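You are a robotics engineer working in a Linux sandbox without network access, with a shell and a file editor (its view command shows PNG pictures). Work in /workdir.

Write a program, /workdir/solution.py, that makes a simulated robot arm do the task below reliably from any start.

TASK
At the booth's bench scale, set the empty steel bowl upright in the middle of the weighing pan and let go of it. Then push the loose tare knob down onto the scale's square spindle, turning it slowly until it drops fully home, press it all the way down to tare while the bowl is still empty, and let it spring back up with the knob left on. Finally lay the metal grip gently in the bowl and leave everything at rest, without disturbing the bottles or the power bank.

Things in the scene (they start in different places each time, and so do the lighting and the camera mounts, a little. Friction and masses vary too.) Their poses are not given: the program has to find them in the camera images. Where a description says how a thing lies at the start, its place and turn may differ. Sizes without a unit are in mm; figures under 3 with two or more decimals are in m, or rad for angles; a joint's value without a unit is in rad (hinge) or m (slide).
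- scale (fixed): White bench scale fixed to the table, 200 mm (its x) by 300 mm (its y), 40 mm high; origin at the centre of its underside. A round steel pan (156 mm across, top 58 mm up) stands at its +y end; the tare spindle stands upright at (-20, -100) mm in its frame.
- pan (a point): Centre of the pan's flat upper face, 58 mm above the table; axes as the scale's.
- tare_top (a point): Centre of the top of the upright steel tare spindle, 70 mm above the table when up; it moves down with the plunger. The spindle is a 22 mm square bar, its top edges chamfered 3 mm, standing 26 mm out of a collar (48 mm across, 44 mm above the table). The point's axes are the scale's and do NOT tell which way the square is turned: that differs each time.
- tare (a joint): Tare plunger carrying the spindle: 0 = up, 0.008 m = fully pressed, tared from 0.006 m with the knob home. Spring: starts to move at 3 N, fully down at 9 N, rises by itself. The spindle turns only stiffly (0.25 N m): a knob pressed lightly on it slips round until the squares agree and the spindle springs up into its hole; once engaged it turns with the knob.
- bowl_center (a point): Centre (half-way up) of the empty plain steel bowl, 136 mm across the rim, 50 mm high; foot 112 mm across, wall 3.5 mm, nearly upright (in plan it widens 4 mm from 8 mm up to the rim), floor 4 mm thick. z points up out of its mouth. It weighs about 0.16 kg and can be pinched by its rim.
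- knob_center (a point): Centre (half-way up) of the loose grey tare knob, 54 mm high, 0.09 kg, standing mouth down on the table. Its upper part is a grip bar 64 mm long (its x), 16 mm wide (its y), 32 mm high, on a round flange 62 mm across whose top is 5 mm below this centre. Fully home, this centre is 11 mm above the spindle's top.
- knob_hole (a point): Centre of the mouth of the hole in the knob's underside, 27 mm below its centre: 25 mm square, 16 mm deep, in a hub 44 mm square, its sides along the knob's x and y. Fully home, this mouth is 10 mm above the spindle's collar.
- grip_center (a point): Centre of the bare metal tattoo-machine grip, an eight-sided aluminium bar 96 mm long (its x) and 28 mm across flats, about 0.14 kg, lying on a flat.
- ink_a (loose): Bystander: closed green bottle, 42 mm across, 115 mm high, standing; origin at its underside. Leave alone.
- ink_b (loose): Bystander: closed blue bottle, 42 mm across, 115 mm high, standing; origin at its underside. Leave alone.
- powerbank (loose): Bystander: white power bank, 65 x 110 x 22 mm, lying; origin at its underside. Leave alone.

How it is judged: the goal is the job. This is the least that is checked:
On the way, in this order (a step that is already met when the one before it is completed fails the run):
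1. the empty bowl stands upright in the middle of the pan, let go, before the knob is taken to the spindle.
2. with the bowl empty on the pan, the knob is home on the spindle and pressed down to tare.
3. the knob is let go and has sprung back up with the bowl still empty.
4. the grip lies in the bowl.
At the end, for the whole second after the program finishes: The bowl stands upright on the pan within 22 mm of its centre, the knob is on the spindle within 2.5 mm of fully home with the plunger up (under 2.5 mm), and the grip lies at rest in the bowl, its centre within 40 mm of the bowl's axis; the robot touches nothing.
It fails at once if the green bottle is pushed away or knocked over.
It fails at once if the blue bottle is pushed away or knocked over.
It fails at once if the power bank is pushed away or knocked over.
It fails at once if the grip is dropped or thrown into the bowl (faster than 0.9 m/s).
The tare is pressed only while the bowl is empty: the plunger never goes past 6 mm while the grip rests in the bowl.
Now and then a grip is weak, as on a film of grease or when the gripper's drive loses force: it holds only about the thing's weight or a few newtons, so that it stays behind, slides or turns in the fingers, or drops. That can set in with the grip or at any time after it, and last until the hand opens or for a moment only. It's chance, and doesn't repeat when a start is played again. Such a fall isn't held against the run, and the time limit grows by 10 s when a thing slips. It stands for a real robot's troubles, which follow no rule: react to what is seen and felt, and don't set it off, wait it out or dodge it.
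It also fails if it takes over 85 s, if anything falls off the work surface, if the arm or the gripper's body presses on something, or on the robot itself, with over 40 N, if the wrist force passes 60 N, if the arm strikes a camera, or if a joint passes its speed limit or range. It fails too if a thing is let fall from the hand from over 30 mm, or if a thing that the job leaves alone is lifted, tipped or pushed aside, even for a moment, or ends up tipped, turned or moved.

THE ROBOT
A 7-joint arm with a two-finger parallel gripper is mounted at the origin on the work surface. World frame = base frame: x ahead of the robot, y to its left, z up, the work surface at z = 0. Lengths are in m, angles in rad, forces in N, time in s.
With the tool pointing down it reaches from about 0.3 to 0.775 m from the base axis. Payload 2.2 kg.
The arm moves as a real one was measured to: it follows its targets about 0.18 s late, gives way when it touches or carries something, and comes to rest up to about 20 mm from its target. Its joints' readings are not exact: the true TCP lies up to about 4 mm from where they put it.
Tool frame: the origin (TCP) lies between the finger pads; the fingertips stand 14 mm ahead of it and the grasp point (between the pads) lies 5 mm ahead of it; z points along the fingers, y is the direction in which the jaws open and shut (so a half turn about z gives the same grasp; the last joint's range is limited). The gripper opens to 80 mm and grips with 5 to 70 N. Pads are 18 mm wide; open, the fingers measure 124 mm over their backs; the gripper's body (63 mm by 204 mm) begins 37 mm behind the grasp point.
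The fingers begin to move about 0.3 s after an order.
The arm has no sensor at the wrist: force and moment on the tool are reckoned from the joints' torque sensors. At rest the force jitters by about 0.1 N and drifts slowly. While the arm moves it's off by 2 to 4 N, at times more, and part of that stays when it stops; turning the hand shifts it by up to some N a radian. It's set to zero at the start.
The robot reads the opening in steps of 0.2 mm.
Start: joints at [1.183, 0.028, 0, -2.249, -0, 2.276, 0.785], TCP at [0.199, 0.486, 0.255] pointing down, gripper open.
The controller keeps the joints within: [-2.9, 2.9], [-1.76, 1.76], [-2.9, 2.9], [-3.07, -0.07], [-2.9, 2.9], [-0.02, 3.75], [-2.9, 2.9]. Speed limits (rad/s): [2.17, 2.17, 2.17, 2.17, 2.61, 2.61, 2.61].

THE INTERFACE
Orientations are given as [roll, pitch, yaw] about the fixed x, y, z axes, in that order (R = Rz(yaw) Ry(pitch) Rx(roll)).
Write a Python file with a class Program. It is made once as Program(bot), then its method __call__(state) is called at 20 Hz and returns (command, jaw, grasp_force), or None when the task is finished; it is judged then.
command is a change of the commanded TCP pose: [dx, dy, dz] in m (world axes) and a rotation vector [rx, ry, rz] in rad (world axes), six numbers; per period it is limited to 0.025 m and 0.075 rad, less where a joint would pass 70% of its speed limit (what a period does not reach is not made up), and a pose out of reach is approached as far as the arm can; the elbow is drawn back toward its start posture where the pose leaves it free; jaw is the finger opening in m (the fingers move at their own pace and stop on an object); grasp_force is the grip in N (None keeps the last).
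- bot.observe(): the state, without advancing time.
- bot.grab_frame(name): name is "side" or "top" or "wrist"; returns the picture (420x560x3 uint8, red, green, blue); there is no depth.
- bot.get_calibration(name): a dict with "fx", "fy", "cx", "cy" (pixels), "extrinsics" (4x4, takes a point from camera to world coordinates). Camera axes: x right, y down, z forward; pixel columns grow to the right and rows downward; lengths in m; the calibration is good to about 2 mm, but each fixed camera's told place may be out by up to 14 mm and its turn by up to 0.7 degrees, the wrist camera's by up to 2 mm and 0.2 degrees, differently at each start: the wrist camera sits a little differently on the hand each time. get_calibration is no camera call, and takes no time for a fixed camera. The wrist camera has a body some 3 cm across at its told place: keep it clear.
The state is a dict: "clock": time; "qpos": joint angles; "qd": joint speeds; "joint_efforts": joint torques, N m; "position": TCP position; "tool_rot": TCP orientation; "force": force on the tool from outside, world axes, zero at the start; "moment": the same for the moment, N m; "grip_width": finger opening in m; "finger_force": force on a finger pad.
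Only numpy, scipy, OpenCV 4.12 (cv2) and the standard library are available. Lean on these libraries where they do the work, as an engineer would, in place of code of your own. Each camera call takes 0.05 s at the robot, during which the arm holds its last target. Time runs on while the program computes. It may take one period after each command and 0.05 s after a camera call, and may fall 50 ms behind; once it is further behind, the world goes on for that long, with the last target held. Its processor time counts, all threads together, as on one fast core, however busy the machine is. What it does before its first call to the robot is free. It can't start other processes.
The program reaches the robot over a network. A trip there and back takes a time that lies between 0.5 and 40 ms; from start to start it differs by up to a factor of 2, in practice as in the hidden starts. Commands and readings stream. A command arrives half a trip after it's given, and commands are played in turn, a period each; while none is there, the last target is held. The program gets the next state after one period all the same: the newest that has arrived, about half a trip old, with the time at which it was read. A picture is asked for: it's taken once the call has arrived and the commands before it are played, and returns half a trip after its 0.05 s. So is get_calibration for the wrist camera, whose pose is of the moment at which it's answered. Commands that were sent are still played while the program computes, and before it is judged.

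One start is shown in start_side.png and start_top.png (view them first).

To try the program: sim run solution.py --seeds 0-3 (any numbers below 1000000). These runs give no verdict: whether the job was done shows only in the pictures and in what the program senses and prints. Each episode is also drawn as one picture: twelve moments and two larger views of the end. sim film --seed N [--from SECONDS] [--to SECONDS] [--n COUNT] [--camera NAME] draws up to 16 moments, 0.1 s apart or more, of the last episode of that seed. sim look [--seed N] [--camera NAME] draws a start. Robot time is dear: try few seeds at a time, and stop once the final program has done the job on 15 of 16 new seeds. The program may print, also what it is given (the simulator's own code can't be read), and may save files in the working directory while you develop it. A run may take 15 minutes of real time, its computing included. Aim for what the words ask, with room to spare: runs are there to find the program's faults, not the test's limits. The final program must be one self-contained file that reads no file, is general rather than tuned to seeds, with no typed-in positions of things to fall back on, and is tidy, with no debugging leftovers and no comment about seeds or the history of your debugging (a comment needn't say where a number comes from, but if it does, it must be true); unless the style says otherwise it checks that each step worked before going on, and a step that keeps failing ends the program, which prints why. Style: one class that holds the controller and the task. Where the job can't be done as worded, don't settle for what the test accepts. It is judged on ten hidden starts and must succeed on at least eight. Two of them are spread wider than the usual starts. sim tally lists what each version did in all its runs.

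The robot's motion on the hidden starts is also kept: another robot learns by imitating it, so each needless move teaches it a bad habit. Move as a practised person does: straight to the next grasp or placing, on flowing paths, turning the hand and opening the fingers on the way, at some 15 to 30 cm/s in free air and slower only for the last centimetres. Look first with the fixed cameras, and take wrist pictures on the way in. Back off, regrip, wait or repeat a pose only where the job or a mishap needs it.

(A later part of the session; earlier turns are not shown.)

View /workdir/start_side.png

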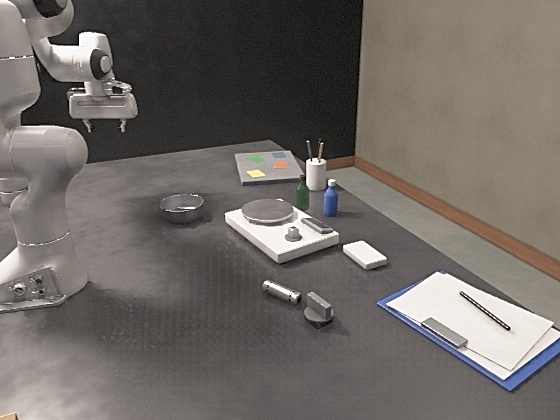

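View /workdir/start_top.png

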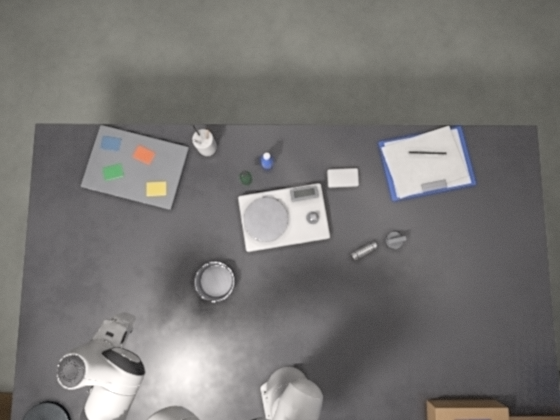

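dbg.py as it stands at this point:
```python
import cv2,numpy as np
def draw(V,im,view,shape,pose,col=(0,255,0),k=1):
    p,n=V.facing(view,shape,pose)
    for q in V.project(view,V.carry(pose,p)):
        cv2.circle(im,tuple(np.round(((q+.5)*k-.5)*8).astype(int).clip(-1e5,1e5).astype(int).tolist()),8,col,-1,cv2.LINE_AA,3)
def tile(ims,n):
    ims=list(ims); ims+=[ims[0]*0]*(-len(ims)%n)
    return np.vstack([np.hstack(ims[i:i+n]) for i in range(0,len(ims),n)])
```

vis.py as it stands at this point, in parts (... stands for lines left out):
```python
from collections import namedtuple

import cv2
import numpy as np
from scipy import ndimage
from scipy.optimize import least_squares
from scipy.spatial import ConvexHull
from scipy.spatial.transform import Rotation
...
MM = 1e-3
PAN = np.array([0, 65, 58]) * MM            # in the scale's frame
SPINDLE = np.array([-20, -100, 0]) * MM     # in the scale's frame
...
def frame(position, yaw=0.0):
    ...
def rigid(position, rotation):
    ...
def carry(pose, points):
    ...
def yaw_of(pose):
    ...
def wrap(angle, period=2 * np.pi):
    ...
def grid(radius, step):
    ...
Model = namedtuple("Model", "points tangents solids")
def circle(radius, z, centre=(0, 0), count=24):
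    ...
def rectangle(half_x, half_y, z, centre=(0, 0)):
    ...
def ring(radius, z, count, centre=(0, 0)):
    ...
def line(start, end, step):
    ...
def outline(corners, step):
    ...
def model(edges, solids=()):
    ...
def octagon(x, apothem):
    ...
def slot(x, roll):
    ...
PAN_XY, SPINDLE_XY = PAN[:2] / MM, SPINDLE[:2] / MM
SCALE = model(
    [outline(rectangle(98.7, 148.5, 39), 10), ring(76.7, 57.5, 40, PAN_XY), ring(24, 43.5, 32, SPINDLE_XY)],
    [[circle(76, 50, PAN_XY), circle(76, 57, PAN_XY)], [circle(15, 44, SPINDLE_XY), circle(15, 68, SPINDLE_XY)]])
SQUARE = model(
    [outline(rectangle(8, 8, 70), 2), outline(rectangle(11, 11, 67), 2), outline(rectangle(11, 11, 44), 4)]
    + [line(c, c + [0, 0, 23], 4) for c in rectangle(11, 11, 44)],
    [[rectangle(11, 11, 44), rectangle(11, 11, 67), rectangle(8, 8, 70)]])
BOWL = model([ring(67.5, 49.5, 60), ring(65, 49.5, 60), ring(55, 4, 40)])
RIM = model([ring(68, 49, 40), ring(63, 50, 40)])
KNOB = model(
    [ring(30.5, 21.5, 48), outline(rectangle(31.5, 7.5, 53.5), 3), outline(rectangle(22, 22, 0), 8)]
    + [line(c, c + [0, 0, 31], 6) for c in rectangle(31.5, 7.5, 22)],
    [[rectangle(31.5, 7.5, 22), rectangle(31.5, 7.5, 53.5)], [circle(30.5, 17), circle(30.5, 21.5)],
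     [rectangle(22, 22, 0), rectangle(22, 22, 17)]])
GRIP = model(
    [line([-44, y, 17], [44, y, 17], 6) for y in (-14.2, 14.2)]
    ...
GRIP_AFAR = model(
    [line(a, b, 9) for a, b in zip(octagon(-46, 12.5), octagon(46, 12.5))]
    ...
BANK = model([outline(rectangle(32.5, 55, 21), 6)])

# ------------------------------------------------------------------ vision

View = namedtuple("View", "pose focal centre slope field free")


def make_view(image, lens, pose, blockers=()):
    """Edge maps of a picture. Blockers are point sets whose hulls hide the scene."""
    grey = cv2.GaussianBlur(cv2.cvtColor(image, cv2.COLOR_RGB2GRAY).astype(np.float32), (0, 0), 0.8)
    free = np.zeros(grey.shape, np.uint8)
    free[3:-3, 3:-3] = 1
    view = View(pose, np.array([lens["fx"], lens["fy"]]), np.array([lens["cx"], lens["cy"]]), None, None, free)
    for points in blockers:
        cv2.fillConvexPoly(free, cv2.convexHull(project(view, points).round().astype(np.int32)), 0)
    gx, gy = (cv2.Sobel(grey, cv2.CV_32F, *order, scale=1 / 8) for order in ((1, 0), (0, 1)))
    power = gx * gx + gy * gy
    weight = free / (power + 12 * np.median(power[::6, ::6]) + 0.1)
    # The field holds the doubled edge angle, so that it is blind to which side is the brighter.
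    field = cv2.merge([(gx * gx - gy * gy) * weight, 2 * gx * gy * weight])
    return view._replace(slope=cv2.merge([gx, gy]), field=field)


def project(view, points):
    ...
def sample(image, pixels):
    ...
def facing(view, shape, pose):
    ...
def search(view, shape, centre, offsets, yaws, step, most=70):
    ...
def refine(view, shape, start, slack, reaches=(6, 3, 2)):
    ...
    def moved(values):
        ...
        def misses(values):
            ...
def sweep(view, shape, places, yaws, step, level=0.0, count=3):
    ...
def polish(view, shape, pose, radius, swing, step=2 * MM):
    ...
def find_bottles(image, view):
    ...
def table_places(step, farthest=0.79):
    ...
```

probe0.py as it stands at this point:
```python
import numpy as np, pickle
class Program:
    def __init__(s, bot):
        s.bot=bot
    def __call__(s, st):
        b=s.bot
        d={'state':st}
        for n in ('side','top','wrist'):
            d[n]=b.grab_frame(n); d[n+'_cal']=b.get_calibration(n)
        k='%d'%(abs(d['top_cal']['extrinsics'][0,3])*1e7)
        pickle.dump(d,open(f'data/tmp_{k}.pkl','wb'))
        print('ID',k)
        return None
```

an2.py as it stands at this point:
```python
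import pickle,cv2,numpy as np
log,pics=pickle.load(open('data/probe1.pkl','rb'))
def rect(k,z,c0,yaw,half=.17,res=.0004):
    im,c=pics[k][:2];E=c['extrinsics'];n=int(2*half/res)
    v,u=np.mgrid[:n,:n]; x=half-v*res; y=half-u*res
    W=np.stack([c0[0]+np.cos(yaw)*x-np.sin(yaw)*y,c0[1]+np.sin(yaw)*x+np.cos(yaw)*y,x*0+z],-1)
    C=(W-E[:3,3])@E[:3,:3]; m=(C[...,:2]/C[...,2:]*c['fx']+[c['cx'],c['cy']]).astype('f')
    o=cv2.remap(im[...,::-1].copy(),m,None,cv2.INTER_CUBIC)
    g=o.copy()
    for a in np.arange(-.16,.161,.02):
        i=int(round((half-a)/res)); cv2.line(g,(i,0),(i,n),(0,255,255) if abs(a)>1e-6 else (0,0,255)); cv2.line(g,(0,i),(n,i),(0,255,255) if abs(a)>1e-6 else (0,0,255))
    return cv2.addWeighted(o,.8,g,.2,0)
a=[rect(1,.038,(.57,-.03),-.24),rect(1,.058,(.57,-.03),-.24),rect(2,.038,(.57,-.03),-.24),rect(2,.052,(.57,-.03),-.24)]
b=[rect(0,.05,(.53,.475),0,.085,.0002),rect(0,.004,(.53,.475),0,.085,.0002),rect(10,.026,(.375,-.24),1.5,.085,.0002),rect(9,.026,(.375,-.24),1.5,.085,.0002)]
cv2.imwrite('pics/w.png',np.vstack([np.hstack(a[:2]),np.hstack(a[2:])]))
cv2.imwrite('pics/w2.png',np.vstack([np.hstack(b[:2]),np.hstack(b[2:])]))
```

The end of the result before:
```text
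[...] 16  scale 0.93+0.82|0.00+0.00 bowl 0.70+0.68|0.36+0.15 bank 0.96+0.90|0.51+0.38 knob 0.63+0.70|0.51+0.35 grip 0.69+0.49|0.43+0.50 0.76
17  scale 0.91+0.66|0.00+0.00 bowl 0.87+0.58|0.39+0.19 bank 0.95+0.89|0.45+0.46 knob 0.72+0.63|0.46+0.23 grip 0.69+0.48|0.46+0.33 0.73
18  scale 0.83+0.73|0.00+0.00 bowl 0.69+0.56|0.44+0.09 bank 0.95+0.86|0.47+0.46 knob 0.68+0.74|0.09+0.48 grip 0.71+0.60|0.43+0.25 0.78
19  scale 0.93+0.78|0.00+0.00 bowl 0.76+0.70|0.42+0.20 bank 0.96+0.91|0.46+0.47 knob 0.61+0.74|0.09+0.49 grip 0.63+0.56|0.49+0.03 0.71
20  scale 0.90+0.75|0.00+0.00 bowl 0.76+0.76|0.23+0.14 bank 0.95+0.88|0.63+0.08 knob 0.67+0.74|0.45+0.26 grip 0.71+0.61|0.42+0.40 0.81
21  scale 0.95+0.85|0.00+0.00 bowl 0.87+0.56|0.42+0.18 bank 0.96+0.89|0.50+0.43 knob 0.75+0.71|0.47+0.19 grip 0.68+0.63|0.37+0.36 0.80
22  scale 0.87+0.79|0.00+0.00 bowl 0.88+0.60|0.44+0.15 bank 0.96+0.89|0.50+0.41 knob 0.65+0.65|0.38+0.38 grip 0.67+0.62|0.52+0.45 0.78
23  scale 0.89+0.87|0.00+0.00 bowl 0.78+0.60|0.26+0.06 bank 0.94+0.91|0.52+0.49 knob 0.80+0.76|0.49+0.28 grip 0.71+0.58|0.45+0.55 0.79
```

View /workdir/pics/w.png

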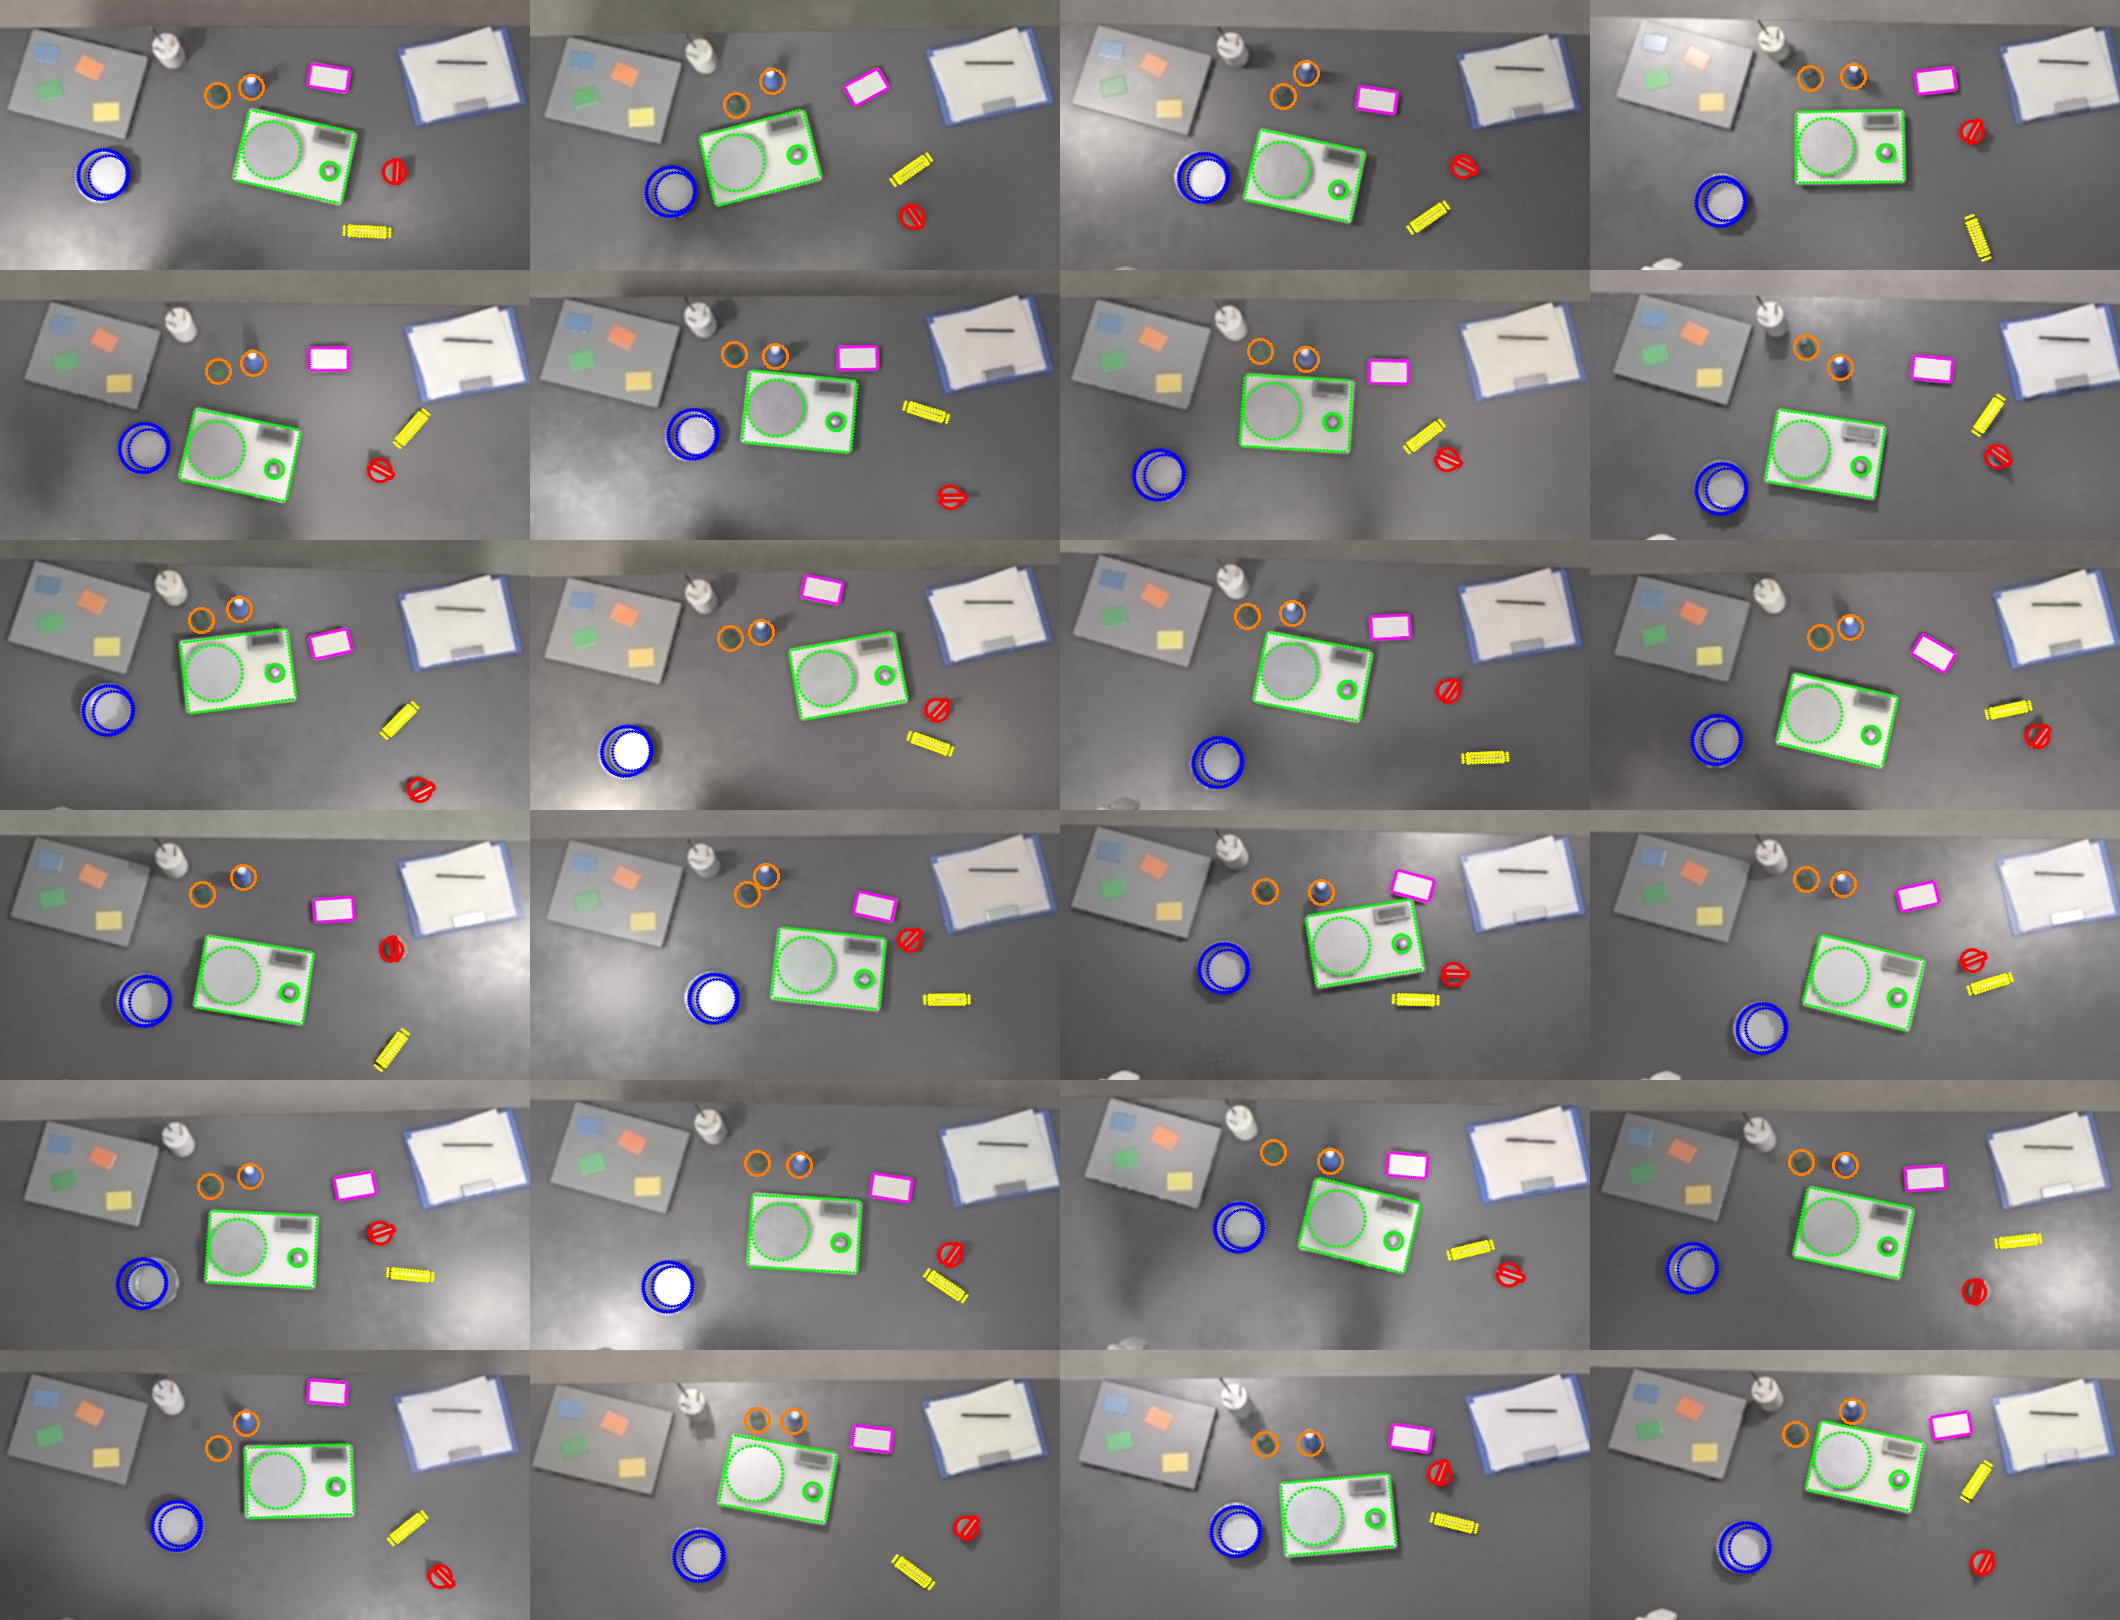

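```bash
cd /workdir; python3 - <<'E'
s=open('vis.py').read()
s=s.replace("RIM = model([ring(68, 49, 40), ring(63, 50, 40)])","BOWL_AFAR = model([ring(69, 49, 40), ring(63, 50, 40), ring(55, 4, 20)])")
open('vis.py','w').write(s)
E
cat > ctl.py <<'E'


def hull_points(name, pose, margin=0.0):
    """Corner points of a thing's bulk, grown by a margin."""
    _, half_x, half_y, radius, top = BULK[name][0]
    plan = (rectangle(half_x, half_y, 0)[:, None] + circle(radius + margin / MM, 0, count=12)).reshape(-1, 3)
    return carry(pose, np.vstack([plan, plan + [0, 0, top]]) * MM)


def finger_points(opening):
    """Corner points of the two fingers, in the tool frame."""
    half = opening / MM / 2
    one = np.vstack([rectangle(10.5, 6.5, 14.5, (0, half + 6)), rectangle(12, 11.5, -20, (0, half + 11))]) * MM
    return [one, one * [1, -1, 1]]


def hand_frame(pose):
    return rigid(pose[:3], Rotation.from_euler("xyz", pose[3:] + [np.pi, 0, 0]))


def smooth(u):
    u = np.clip(u, 0, 1)
    return u * u * (3 - 2 * u)


def pace(change):
    """Seconds for a stroke in free air."""
    return 0.3 + max(np.linalg.norm(change[:3]) / 0.24, np.abs(change[3:]).max() / 0.95)


def up(height):
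    return np.array([0, 0, height, 0, 0, 0])


def turn(angle):
    return np.array([0, 0, 0, 0, 0, angle])


# Rounded boxes (centre, half x, half y, corner radius, top) in mm, for keeping clear of things.
BULK = {
    "scale": [((0, 0), 100, 150, 0, 40), (PAN_XY, 0, 0, 78, 58), (SPINDLE_XY, 0, 0, 16, 70),
              ((72, -92), 25, 52, 0, 56)],
    "bowl": [((0, 0), 0, 0, 68, 50)],
    "knob": [((0, 0), 0, 0, 33, 54)],
    "grip": [((0, 0), 48, 14, 0, 28)],
    "bank": [((0, 0), 33, 55, 0, 22)],
    "green": [((0, 0), 0, 0, 27, 117)],
    "blue": [((0, 0), 0, 0, 27, 117)],
}
PALM = np.vstack([outline(rectangle(32, 102, -32), 14)[:, :3], rectangle(32, 102, -32),
                  rectangle(18, 18, -58, (73, -24))]) * MM

# Where the TCP goes in the thing's frame, the hand's roll there, and the fingers' gap and squeeze.
Hold = namedtuple("Hold", "shape afar point roll opening width squeeze hover")
HOLDS = {
    "bowl": Hold(BOWL, BOWL_AFAR, np.array([0, -65, 39]) * MM, 0.05, 0.030, 0.004, 50, 0.05),
    "knob": Hold(KNOB, KNOB, np.array([0, 0, 40]) * MM, 0.0, 0.044, 0.016, 40, 0.05),
    "grip": Hold(GRIP, GRIP_AFAR, np.array([0, 0, 22.5]) * MM, 0.0, 0.052, 0.028, 40, 0.05),
}

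PERIOD = 0.05
LAGS = np.array([0.13, 0.22, 0.31])     # the arm is about where its targets of these ages average to
SHUTTER = 0.055                         # age of a picture when the camera call returns
HOME = 0.054                            # height of the knob's mouth when it is home, plunger up
STROKE = 0.008
TRIES = 4


class Program:
    """The task is a generator that yields once a period. It steers by adding smooth strokes to a
    reference pose [x, y, z, roll, pitch, yaw], with roll and pitch zero for a hand that points down.
    A step that goes wrong raises RuntimeError.
    """

    def __init__(self, bot):
        self.bot = bot
        self.task = self.run()
        self.jaw, self.squeeze = 0.08, 40
        self.readings = deque(maxlen=20)
        self.things = {}            # name: pose in the world
        self.rough = set()          # things the wrist camera has yet to see
        self.load = self.held = self.held_width = None
        self.square = []            # (weight, turn) of each sighting of the spindle's square
        self.picture_time = -np.inf
        self.sense(bot.observe())
        self.mount = np.linalg.inv(hand_frame(self.pose)) @ bot.get_calibration("wrist")["extrinsics"]
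        self.lens = bot.get_calibration("wrist")
        self.base, self.sent = self.pose.copy(), self.pose.copy()
        self.strokes, self.now = [], 0.0
        self.wanted = deque([(self.clock, self.base.copy())], maxlen=20)
        self.trim, self.error = np.zeros(6), np.zeros(6)
        self.stiff = np.ones(6)     # axes on which the tracking error is worked off

    def __call__(self, state):
        self.sense(state)
        try:
            next(self.task)
        except StopIteration:
            return None
        except RuntimeError as reason:
            print("Giving up:", reason)
            return None
        return self.command(), self.jaw, self.squeeze

    # ------------------------------------------------------------ controller

    def sense(self, state):
        self.state, self.clock = state, state["clock"]
        roll, pitch, yaw = state["tool_rot"]
        if self.readings:
            yaw = self.pose[5] + wrap(yaw - self.pose[5])
        self.pose = np.r_[state["position"], wrap(roll - np.pi), pitch, yaw]
        self.width = state["grip_width"]
        self.readings.append((self.clock, self.pose))

    @staticmethod
    def recall(history, when):
        times, poses = zip(*history)
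        return np.array([np.interp(when, times, axis).mean() for axis in np.transpose(poses)])

    def reference(self):
        return self.base + sum(change * smooth((self.now - start) / span) for start, span, change in self.strokes)

    def goal(self):
        return self.base + sum(change for _, _, change in self.strokes)

    def time_left(self):
        return max((start + span - self.now for start, span, _ in self.strokes), default=-np.inf)

    def steer(self, change, span=None, delay=0.0):
        self.strokes.append((self.now + delay, span or pace(change), change))

    def halt(self):
        self.base, self.strokes = self.reference(), []

    def command(self):
        """Follow the reference, and work off the error that friction and load leave in the arm."""
        last_time, last = self.wanted[-1]
        self.now += np.clip(self.clock - last_time, PERIOD, 1.6 * PERIOD)
        reference = self.reference()
        self.wanted.append((self.clock, reference))
        expected = self.recall(self.wanted, self.clock - LAGS)
        calm = 1 / (1 + (np.linalg.norm((reference - expected) * [1, 1, 1, 0.2, 0.2, 0.2]) / 0.03) ** 2)
        limit = np.array([0.01] * 3 + [0.05] * 3)
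        error = calm * np.clip(expected - self.pose, -limit, limit)
        self.error += self.stiff * 0.5 * (error - self.error)
        self.trim = np.clip(self.trim + self.stiff * 3 * PERIOD * error, -2.5 * limit, 2.5 * limit)
        step = reference + self.trim + 0.4 * self.error - self.sent
        step /= max(1, np.linalg.norm(step[:3]) / 0.022, np.linalg.norm(step[3:]) / 0.068)
        spin = hand_frame(self.sent + step)[:3, :3] @ hand_frame(self.sent)[:3, :3].T
        self.sent = self.sent + step
        return np.r_[step[:3], Rotation.from_matrix(spin).as_rotvec()]

    def finish(self, early=0.0):
        """Let the strokes run until that long before their end."""
        while self.time_left() > early:
            yield

    def wait_for(self, done, seconds):
        end = self.clock + seconds
        while not done() and self.clock < end:
            yield
        return done()

    # -------------------------------------------------------------- planning

    def clearance(self, poses, ignore=None):
        """Least distance from the hand and its load to the things around, for each pose."""
        points = np.vstack([PALM, *finger_points(max(self.jaw, self.held_width or 0))])
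        if self.load:
            points = np.vstack([points, hull_points(self.load, self.held)])
        turns = Rotation.from_euler("xyz", poses[:, 3:] + [np.pi, 0, 0]).as_matrix()
        points = points @ turns.transpose(0, 2, 1) + poses[:, None, :3]
        least = np.full(len(poses), np.inf)
        for name, pose in self.things.items():
            if name not in (ignore, self.load):
                local = (points - pose[:3, 3]) @ pose[:3, :3] / MM
                for centre, half_x, half_y, radius, top in BULK[name]:
                    out = (np.abs(local[..., :2] - centre) - [half_x, half_y]).clip(0)
                    gap = np.maximum(np.hypot(out[..., 0], out[..., 1]) - radius, local[..., 2] - top)
                    least = np.minimum(least, gap.min(1) * MM)
        return least

    def best_yaw(self, pose_for, yaws, cost, ignore, room=0.018):
        """The yaw of least cost among those that leave room and that the wrist can reach."""
        poses = np.array([pose_for(yaw) for yaw in yaws])
        twist = poses[:, 5] - np.arctan2(poses[:, 1], poses[:, 0])
        costs = (cost(yaws) + 300 * (room - self.clearance(poses, ignore)).clip(0)
                 + 50 * (np.hypot(*poses[:, :2].T) - 0.73).clip(0) + 100 * ((twist < -1.95) | (twist > 2.3)))
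        return yaws[costs.argmin()]

    def travel(self, goal, lift=0.0):
        """Go to a pose on the quickest arc that keeps clear, rising by at least lift on the way."""
        self.halt()
        start = self.base
        across = (goal - start) * [1, 1, 0, 1, 1, 1]
        span, plans = pace(across), []
        for extra in (0, 0.02, 0.04, 0.07, 0.11):
            top = max(start[2] + lift, goal[2]) + extra
            rise, fall = up(top - start[2]), up(goal[2] - top)
            for wait, late in product((0, 0.35, 0.7, 1) if rise[2] else (0,), (0, 0.35, 0.7, 1) if fall[2] else (0,)):
                begin = wait * pace(rise)
                drop = max(pace(fall), span if not (rise[2] or late) else 0)
                strokes = [(0, pace(rise), rise), (begin, span, across),
                           (max(begin + span - (1 - late) * drop, 0.6 * pace(rise) * (rise[2] > 0)), drop, fall)]
                plans.append((max(a + b for a, b, _ in strokes) + 8 * extra, strokes))
        best = -np.inf, None
        for _, strokes in sorted(plans, key=lambda plan: plan[0]):
            begin = strokes[1][0]
            share = np.linspace(0, 1, 16)
            times = begin + span * share
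            poses = start + sum(np.outer(smooth((times - a) / b), change) for a, b, change in strokes)
            # Next to either end the hand may be as near to things as it has strayed sideways from there.
            strayed = np.minimum(smooth(share), 1 - smooth(share)) * np.linalg.norm(across * [1, 1, 1, 0, 0, 0.1])
            spare = (self.clearance(poses) - np.minimum(0.018, strayed))[strayed > 0.003].min(initial=1)
            if spare > best[0]:
                best = spare, strokes
            if spare >= 0:
                break
        for delay, span, change in best[1]:
            self.steer(change, span, delay)

    def correct(self, goal):
        """Bend the path under way toward a better known goal."""
        change = goal - self.goal()
        self.steer(change, max(pace(change), min(0.7, self.time_left())))

    def grasp_pose(self, name, yaw):
        hold, thing = HOLDS[name], self.things[name]
        if name != "bowl":
            yaw += wrap(yaw_of(thing) - yaw, np.pi)
        return np.r_[carry(frame(thing[:3, 3], yaw), hold.point), hold.roll, 0, yaw]

    def placing_pose(self, position, yaw):
        """The hand's pose that stands the load upright at a position."""
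        pose = frame(position, yaw) @ np.linalg.inv(self.held)
        roll, pitch, hand_yaw = Rotation.from_matrix(pose[:3, :3]).as_euler("xyz")
        return np.r_[pose[:3, 3], wrap(roll - np.pi), pitch, yaw + wrap(hand_yaw - yaw)]

    # ---------------------------------------------------------------- seeing

    def fixed_view(self, name):
        image, lens = self.bot.grab_frame(name), self.bot.get_calibration(name)
        return image, make_view(image, lens, np.array(lens["extrinsics"]))

    def survey(self):
        """Find everything with the two fixed cameras."""
        (image, top), (_, side) = self.fixed_view("top"), self.fixed_view("side")
        for name, place in zip(("green", "blue"), find_bottles(image, top)):
            self.things[name] = frame([*place, 0])
        for name, shape, turns, period, step in (
                ("scale", SCALE, 40, 2 * np.pi, 18 * MM), ("bowl", BOWL_AFAR, 1, 0, 6 * MM),
                ("bank", BANK, 10, np.pi, 12 * MM), ("knob", KNOB, 8, np.pi, 6 * MM),
                ("grip", GRIP_AFAR, 12, np.pi, 7 * MM)):
            places, yaws = table_places(step, 0.92 if name == "bank" else 0.78), np.arange(turns) * period / turns
            guesses = sweep(top, shape, places, yaws, step)
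            if name == "knob":
                guesses += sweep(side, shape, places, yaws, step)
            matches = [polish(top, shape, pose, 0.02, 0.7 * period / turns, 2.5 * MM) for pose in guesses]
            if name == "scale":
                # The side camera is shifted until it agrees with the top one about the scale.
                pose = max(matches, key=lambda match: match[0])[1]
                side.pose[:3, 3] += pose[:3, 3] - polish(side, shape, pose, 0.09, 0, 3 * MM)[1][:3, 3]
            scores = [score + polish(side, shape, pose, 0.024, 0.4 * period / turns, 3 * MM)[0]
                      for score, pose in matches]
            if max(scores) < 0.8 and name != "bank":
                raise RuntimeError(f"the fixed cameras do not show the {name}")
            self.things[name] = matches[np.argmax(scores)][1]
            for view in (top,):
                cover(view, view.field, hull_points(name, self.things[name], 5 * MM))
        self.rough = set(self.things)

    def picture_due(self):
        return self.clock - self.picture_time > 0.33

    def snap(self):
        """A wrist picture with the fingers masked, and the hand's frame at that moment."""
        image = self.bot.grab_frame("wrist")
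        self.sense(self.bot.observe())
        self.picture_time = self.clock
        hand = hand_frame(self.recall(self.readings, self.clock - SHUTTER))
        fingers = [carry(hand, points) for points in finger_points(self.width)]
        return make_view(image, self.lens, hand @ self.mount, fingers), hand

    def in_sight(self, shape, pose):
        """Share of a thing that a wrist picture taken now would show."""
        eye = View(hand_frame(self.pose) @ self.mount, *lens_of(self.lens), None, None, None)
        u, v = project(eye, carry(pose, shape.points)).T
        return np.mean((u > 5) & (u < 555) & (v > 5) & (v < 380))

    def sight(self, view, name):
        """Update where a thing stands from a wrist picture. Returns whether it was seen."""
        shape = SCALE if name == "scale" else HOLDS[name].shape
        pose, swing = self.things[name], {"bowl": 0, "scale": 0.03}.get(name, 0.1)
        if name in self.rough:
            yaws = yaw_of(pose) + (np.arange(-8, 8) * np.pi / 16 if name == "knob" else np.linspace(-2, 2, 5) * swing)
            pose = search(view, shape, pose[:3, 3], grid(0.04, 3 * MM), np.unique(yaws), 3 * MM)[1]
        pose = polish(view, shape, pose, 5 * MM, swing / 2, 1.2 * MM)[1]
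        share, pose = refine(view, shape, pose, [0.003, 0.003, 0 if name == "grip" else 0.002, 0, 0, swing], (4, 2))
        if share < 0.55:
            return False
        if name in self.rough:
            self.rough.remove(name)
            for other in self.rough:
                self.things[other][:3, 3] += pose[:3, 3] - self.things[name][:3, 3]
        self.things[name] = pose
        return True

    def sight_scale(self, view):
        """Update the scale, and the turn of the spindle's square if that shows."""
        if "bowl" not in self.rough and self.load != "bowl":
            for mask in (view.free, view.field):
                cover(view, mask, hull_points("bowl", self.things["bowl"], 3 * MM))
        if not self.sight(view, "scale"):
            return False
        foot = carry(self.things["scale"], SPINDLE)
        if sample(view.free, project(view, carry(frame(foot), SQUARE.points))[None]).mean() > 0.97:
            score, pose = search(view, SQUARE, foot, grid(1.5 * MM, 0.75 * MM), np.radians(np.arange(0, 90, 6)), MM, 200)
            share, pose = refine(view, SQUARE, pose, [MM, MM, 0, 0, 0, 0.1], (2,))
            self.square.append((score * share / np.linalg.norm(view.pose[:3, 3] - foot), yaw_of(pose)))
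        return True

    def square_yaw(self):
        return np.angle(sum(weight ** 2 * np.exp(4j * yaw) for weight, yaw in self.square)) / 4

    def sight_load(self, view, hand):
        """Update how the load sits in the fingers, then mask it. Returns whether it was seen."""
        slack = {"bowl": [2 * MM, 2 * MM, 2 * MM, 0.03, 0.03, 0], "knob": [2 * MM, 2 * MM, 2 * MM, 0, 0.01, 0.01],
                 "grip": [2 * MM, MM, 0, 0, 0.02, 0]}[self.load]
        share, pose = refine(view, HOLDS[self.load].shape, hand @ self.held, slack, (12, 6, 3))
        if share > 0.45:
            self.held = np.linalg.inv(hand) @ pose
        for mask in (view.free, view.field):
            cover(view, mask, hull_points(self.load, hand @ self.held, 2 * MM))
        return share > 0.45

    # ---------------------------------------------------------------- skills

    def pick(self, name, then_yaw):
        hold, hover = HOLDS[name], up(HOLDS[name].hover)
        self.jaw, self.squeeze = hold.opening, hold.squeeze
        yaws = np.arange(-3, 3, 0.1) if name == "bowl" else yaw_of(self.things[name]) + np.arange(-2, 3) * np.pi
        yaw = self.best_yaw(lambda y: self.grasp_pose(name, y), yaws,
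                            lambda y: (y - self.pose[5]) ** 2 / 2 + (y - then_yaw) ** 2 / 2, name)
        self.travel(self.grasp_pose(name, yaw) + hover)
        seen = False
        while not seen or self.time_left() > 0.35:
            if self.time_left() < -1.0:
                raise RuntimeError(f"the {name} is not where it was expected")
            if self.picture_due():
                spindle = name == "knob" and self.in_sight(SQUARE, frame(carry(self.things["scale"], SPINDLE))) == 1
                target = self.in_sight(hold.shape, self.things[name]) > 0.9 or self.time_left() < 0.3
                if spindle or target:
                    view, _ = self.snap()
                    if spindle:
                        self.sight_scale(view)
                    if target and self.sight(view, name):
                        seen = True
                        self.correct(self.grasp_pose(name, yaw) + hover)
            yield
        self.steer(-hover, 0.85)
        while self.time_left() > 0.05:
            if self.picture_due() and self.time_left() > 0.35 and self.sight(self.snap()[0], name):
                self.correct(self.grasp_pose(name, yaw))
            yield
        self.jaw = 0.0
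        yield from self.wait_for(lambda: self.width < hold.width + 0.006, 1.2)
        self.stiff[:] = 0
        yield from self.wait_for(lambda: self.state["finger_force"] > 0.5 * hold.squeeze, 0.4)
        self.stiff[:] = 1
        if abs(self.width - hold.width) > 0.003:
            raise RuntimeError(f"the fingers missed the {name}")
        # The fingers centre the thing between them and square it.
        hand = hand_frame(self.pose)
        along = (self.things[name][:3, 3] - self.pose[:3]) @ hand[:3, 0]
        thing = frame(self.pose[:3], self.pose[5]) @ frame([along, -hold.point[1], 0])
        thing[2, 3] = self.things[name][2, 3]
        self.load, self.held, self.held_width = name, np.linalg.inv(hand) @ thing, self.width

    def check_hold(self):
        if abs(self.width - self.held_width) > 0.002:
            raise RuntimeError(f"the {self.load} slipped")

    def bring(self, aim, look, lift):
        """Carry the load to the pose that aim() gives, watching the load and the destination."""
        self.travel(aim(), lift)
        self.picture_time = self.clock + 0.1
        while self.time_left() > 0.3:
            self.check_hold()
            if self.picture_due():
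                view, hand = self.snap()
                self.sight_load(view, hand)
                look(view)
                self.correct(aim()) if self.time_left() > 0.3 else None
            yield

    def push(self, lead, speed, floor):
        """One period of a downward push. The arm's give turns the lead of its target into a bounded force."""
        self.stiff[2] = 0
        height = self.goal()[2]
        self.base = self.base + up(max(height - speed * PERIOD, self.pose[2] - lead, floor) - height)

    def stopped(self, seconds=0.25):
        return self.recall(self.readings, self.clock - seconds)[2] - self.pose[2] < 0.5 * MM

    def set_down(self, height):
        """Lower the load until it rests; height is where the hand should be by then."""
        self.steer(up(height + 0.002 - self.goal()[2]), 0.4 + (self.goal()[2] - height) / 0.12)
        while self.time_left() > 0.15:
            self.check_hold()
            yield
        start = self.clock
        while self.clock < start + 0.4 or not self.stopped(0.15) and self.clock < start + 2:
            self.push(0.006, 0.025, height - 0.008)
            yield

    def release(self, opening):
        self.halt()
        self.jaw, self.stiff[:] = opening, 0
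        self.things[self.load] = hand_frame(self.pose) @ self.held
        yield from self.wait_for(lambda: self.width > self.held_width + 0.003, 1.0)
        self.load = self.held = self.held_width = None
        self.stiff[:] = 1

    # ------------------------------------------------------------------ task

    def place_bowl(self):
        def aim(yaw):
            return self.placing_pose(carry(self.things["scale"], PAN), yaw)

        rest_yaw = np.arctan2(*carry(self.things["scale"], PAN)[1::-1])
        yield from self.pick("bowl", rest_yaw)
        yaw = self.best_yaw(aim, np.arange(-2, 2, 0.1), lambda y: (y - rest_yaw) ** 2, "scale")
        yield from self.bring(lambda: aim(yaw) + up(0.022), self.sight_scale, 0.0)
        yield from self.set_down(aim(yaw)[2])
        yield from self.release(HOLDS["bowl"].opening)

    def tare(self):
        def aim(yaw):
            return self.placing_pose(carry(self.things["scale"], SPINDLE) + [0, 0, HOME], yaw)

        yield from self.pick("knob", 0.0)
        yaws = self.square_yaw() + np.arange(-4, 5) * np.pi / 2
        yaw = self.best_yaw(aim, yaws, lambda y: np.abs(y - self.pose[5]) + 0.6 * np.abs(y), "scale", 0.012)
        way = 1 if yaw > self.pose[5] else -1
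        short = way * 0.3
        yield from self.bring(lambda: aim(yaw - short) + up(0.036), self.sight_scale, 0.0)
        self.steer(up(-0.017), 0.7)
        yield from self.finish(0.35)
        view, hand = self.snap()
        self.sight_load(view, hand)
        self.sight_scale(view)
        self.correct(aim(yaw - short) + up(0.019))
        yield from self.finish(0.0)
        self.steer(aim(yaw) - aim(yaw - short), 1.5)
        home = aim(yaw)[2]
        start = self.clock
        while self.pose[2] > home + 0.003:
            if self.clock > start + 4:
                raise RuntimeError("the knob does not drop home")
            if self.pose[2] < home + 0.016:
                self.stiff[:2] = 0
            self.push(0.007, 0.03, home - 0.02)
            yield
        self.halt()
        self.stiff[:] = 0
        start = self.clock
        while self.clock < start + 0.7 or not self.stopped() and self.clock < start + 2:
            self.push(0.018, 0.04, home - 0.035)
            yield
        self.steer(up(home - 0.002 - self.goal()[2]), 0.5)
        yield from self.finish(0.0)
        yield from self.release(HOLDS["knob"].opening)

    def lay_grip(self):
        def aim(yaw):
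            return self.placing_pose(self.things["bowl"][:3, 3] + [0, 0, 0.004], yaw)

        yield from self.pick("grip", 0.0)
        yaw = self.best_yaw(aim, np.arange(-2, 2, 0.05), lambda y: np.abs(y - self.pose[5]) + 0.3 * np.abs(y), "bowl", 0.003)
        yield from self.bring(lambda: aim(yaw) + up(0.066), lambda view: self.in_sight(BOWL, self.things["bowl"]) > 0.7 and self.sight(view, "bowl"), 0.0)
        yield from self.set_down(aim(yaw)[2])
        yield from self.release(0.044)
        self.steer(up(0.08))
        yield from self.finish(-0.2)
        self.snap()

    def run(self):
        self.survey()
        yield from self.place_bowl()
        yield from self.tare()
        yield from self.lay_grip()
E
python3 - <<'E'
s=open('/workdir/vis.py').read()
s=s.replace("from collections import namedtuple","from collections import deque, namedtuple\nfrom itertools import product")
s=s.replace('''    view = View(pose, np.array([lens["fx"], lens["fy"]]), np.array([lens["cx"], lens["cy"]]), None, None, free)
    for points in blockers:
        cv2.fillConvexPoly(free, cv2.convexHull(project(view, points).round().astype(np.int32)), 0)
''','''    view = View(pose, *lens_of(lens), None, None, free)
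    for points in blockers:
        cover(view, free, points)
''')
s=s.replace('''def make_view(''','''def lens_of(calibration):
    return np.array([calibration["fx"], calibration["fy"]]), np.array([calibration["cx"], calibration["cy"]])


def cover(view, layer, points):
    """Blank the part of a picture layer that the hull of some points takes up."""
    cv2.fillConvexPoly(layer, cv2.convexHull(project(view, points).round().astype(np.int32)), (0, 0))


def make_view(''')
open('/workdir/vis.py','w').write(s)
E
cat > wrap.py <<'E'

# ---- development wrapper
import pickle, time, traceback
_P, _refine, _mv = Program, refine, make_view
LOG = dict(ticks=[], pics=[], fits=[], notes=[])
def make_view(image, lens, pose, blockers=()):
    v = _mv(image, lens, pose, blockers)
    LOG['pics'].append(dict(im=image, lens=lens, pose=pose, t=ME.clock, view=v._replace(slope=None, field=None), hist=list(ME.readings)[-6:], width=ME.width, load=ME.load, held=ME.held, things={k:v.copy() for k,v in ME.things.items()}))
    return v
def refine(view, shape, start, slack, reaches=(6, 3, 2)):
    r = _refine(view, shape, start, slack, reaches)
    name = [k for k, v in globals().items() if v is shape][0]
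    LOG['fits'].append((len(LOG['pics']) - 1, name, r[0], r[1].copy(), ME.load))
    return r
class Program(_P):
    def __init__(self, bot):
        global ME
        ME = self
        self.id = '%d' % (abs(bot.get_calibration('top')['extrinsics'][0, 3]) * 1e7)
        print('ID', self.id)
        super().__init__(bot)
    def where(self):
        g, out = self.task, []
        while g is not None and getattr(g, 'gi_frame', None):
            out.append('%s:%d' % (g.gi_frame.f_code.co_name, g.gi_frame.f_lineno)); g = g.gi_yieldfrom
        return out
    def __call__(self, state):
        t = time.process_time()
        try:
            r = super().__call__(state)
            r = self.meddle(r)
        except Exception:
            traceback.print_exc(); print(traceback.format_exc()); r = None
        LOG['ticks'].append(dict(st=state, ref=self.reference(), sent=self.sent.copy(), trim=self.trim.copy(), jaw=self.jaw, where=self.where(), cpu=time.process_time() - t, held=self.held, load=self.load))
        if r is None or state['clock'] > 83:
            LOG['mount'] = self.mount; LOG['things'] = self.things
            for p in LOG['pics']: p['view'] = tuple(p['view'])
            pickle.dump(LOG, open('/workdir/data/tmp_%s.pkl' % self.id, 'wb'))
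            return None
        return r
    def meddle(self, r):
        return r
E
cat > go.sh <<'E'
#!/bin/bash
# usage: go.sh seeds [extra wrapper]
cd /workdir; cat vis.py ctl.py > solution.py; cat solution.py wrap.py $2 > dev.py
sim run dev.py --seeds $1 | tee last.log | grep -v '^    ID\|printed:\|drawn'
python3 - <<'P'
import re,os
for s,k in re.findall(r'seed (\d+):(?:(?!seed \d+:).)*?ID (\d+)',open('last.log').read(),re.S):
    if os.path.exists(f'data/tmp_{k}.pkl'): os.rename(f'data/tmp_{k}.pkl',f'data/run_{s}.pkl')
P
grep drawn last.log | tail -1
E
chmod +x go.sh
cat > show.py <<'E'
import sys,pickle,cv2,numpy as np,solution as V
from dbg import *
from scipy.spatial.transform import Rotation as Ro
np.set_printoptions(precision=1,suppress=True,linewidth=220,floatmode='fixed')
L=pickle.load(open(f'data/run_{sys.argv[1]}.pkl','rb'));mode=sys.argv[2]
a,b=(float(sys.argv[3]),float(sys.argv[4])) if len(sys.argv)>4 else (0,99)
if 't' in mode:
  for k in L['ticks'][::int(sys.argv[5]) if len(sys.argv)>5 else 2]:
    s=k['st']
    if a<=s['clock']<=b: print('%5.2f'%s['clock'],s['position']*1e3,'e',(s['position']-k['ref'][:3])*1e3,'s',(k['sent'][:3]-s['position'])*1e3,'rpy',np.degrees([V.wrap(s['tool_rot'][0]-np.pi),*s['tool_rot'][1:]]),'F',s['force'],'Mz%.2f w%.1f ff%.0f'%(s['moment'][2],s['grip_width']*1e3,s['finger_force']),k['where'][-1:] ,'%d'%(k['cpu']*1e3))
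if 'p' in mode:
  ims=[]
  for i,p in enumerate(L['pics']):
    if not a<=p['t']<=b or i<2: continue
    v=V.View(*p['view']);o=p['im'][...,::-1].copy();o[v.free==0]=o[v.free==0]*[1,.8,.8]
    for j,n,sh,pose,load in L['fits']:
      if j==i:
        draw(V,o,v,getattr(V,n),pose,(0,255,0) if sh>.55 else (0,0,255))
        held=load and load.upper()==n
        q=np.diag([1,-1,-1,1])@L['mount']@np.linalg.inv(v.pose)@pose if held else pose
        print(i,'%.2f'%p['t'],n,'held' if held else '','%.2f'%sh,(V.carry(q,V.SPINDLE) if n=='SCALE' else q[:3,3])*1e3,Ro.from_matrix(q[:3,:3]).as_euler('xyz',degrees=True))
    cv2.putText(o,'%d %.1f'%(i,p['t']),(5,25),0,.8,(0,255,255),2);ims.append(o)
  n=4 if len(ims)<=16 else 6
  cv2.imwrite('pics/w.png',cv2.resize(tile(ims,n),None,fx=3.5/n,fy=3.5/n,interpolation=cv2.INTER_AREA))
E
./go.sh 0; python3 show.py 0 p
```

View /workdir/pics/w.png

```text
seed 0: ran (17.16 s, 0.39 s of it while the program computed)
  peaks (forces smoothed over 0.04 s; joint_speed as a share of its limit): {'wrist_N': 3.07, 'joint_speed': 0.34}
    Giving up: the knob does not drop home
1 run
seed 0 drawn, picture: /workdir/pics/film_28_0.png
2 2.20 BOWL  0.82 [523.8 471.6  -0.7] [0.0 0.0 0.0]
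3 2.61 BOWL  0.77 [522.1 473.6  -1.7] [0.0 0.0 0.0]
4 4.27 BOWL held 0.18 [ -6.0  63.5 -39.3] [-3.3  1.3 -0.1]
4 4.27 SCALE  0.00 [ 509.4 -181.5   -0.7] [  0.0   0.0 -17.5]
5 4.68 BOWL held 0.24 [ -6.4  63.5 -40.2] [-3.0  1.8 -0.1]
5 4.68 SCALE  0.00 [ 509.4 -181.5   -0.7] [  0.0   0.0 -17.5]
6 5.10 BOWL held 0.26 [ -5.5  63.9 -39.7] [-3.2  1.0 -0.1]
6 5.10 SCALE  0.00 [ 513.9 -114.5   -0.7] [  0.0   0.0 -15.8]
7 5.52 BOWL held 0.31 [ -4.7  64.6 -39.2] [-2.8  0.0 -0.0]
7 5.52 SCALE  0.61 [ 536.1 -137.4   -0.5] [  0.0   0.0 -15.6]
8 7.83 SCALE  0.51 [ 527.0 -139.1    1.7] [  0.0   0.0 -17.0]
9 8.24 SCALE  0.97 [ 529.1 -140.3    0.1] [  0.0   0.0 -15.8]
10 8.65 SCALE  0.99 [ 530.6 -142.3   -0.7] [  0.0   0.0 -15.6]
10 8.65 SQUARE  0.75 [ 531.3 -142.3   -0.7] [ 0.0  0.0 16.7]
10 8.65 KNOB  0.90 [ 523.2 -323.0   -0.5] [ 0.0  0.0 -4.2]
11 9.07 KNOB  0.66 [ 526.4 -322.9   -0.8] [ 0.0  0.0 -4.6]
12 10.73 KNOB held 0.60 [ -2.8  -1.4 -38.3] [-0.2  1.6  2.0]
12 10.73 SCALE  0.00 [ 534.5 -143.1   -0.7] [  0.0   0.0 -16.2]
13 11.45 KNOB held 0.65 [ -2.0  -1.4 -38.2] [-0.2  1.4  2.5]
13 11.45 SCALE  0.92 [ 527.9 -140.6   -1.1] [  0.0   0.0 -15.7]
```

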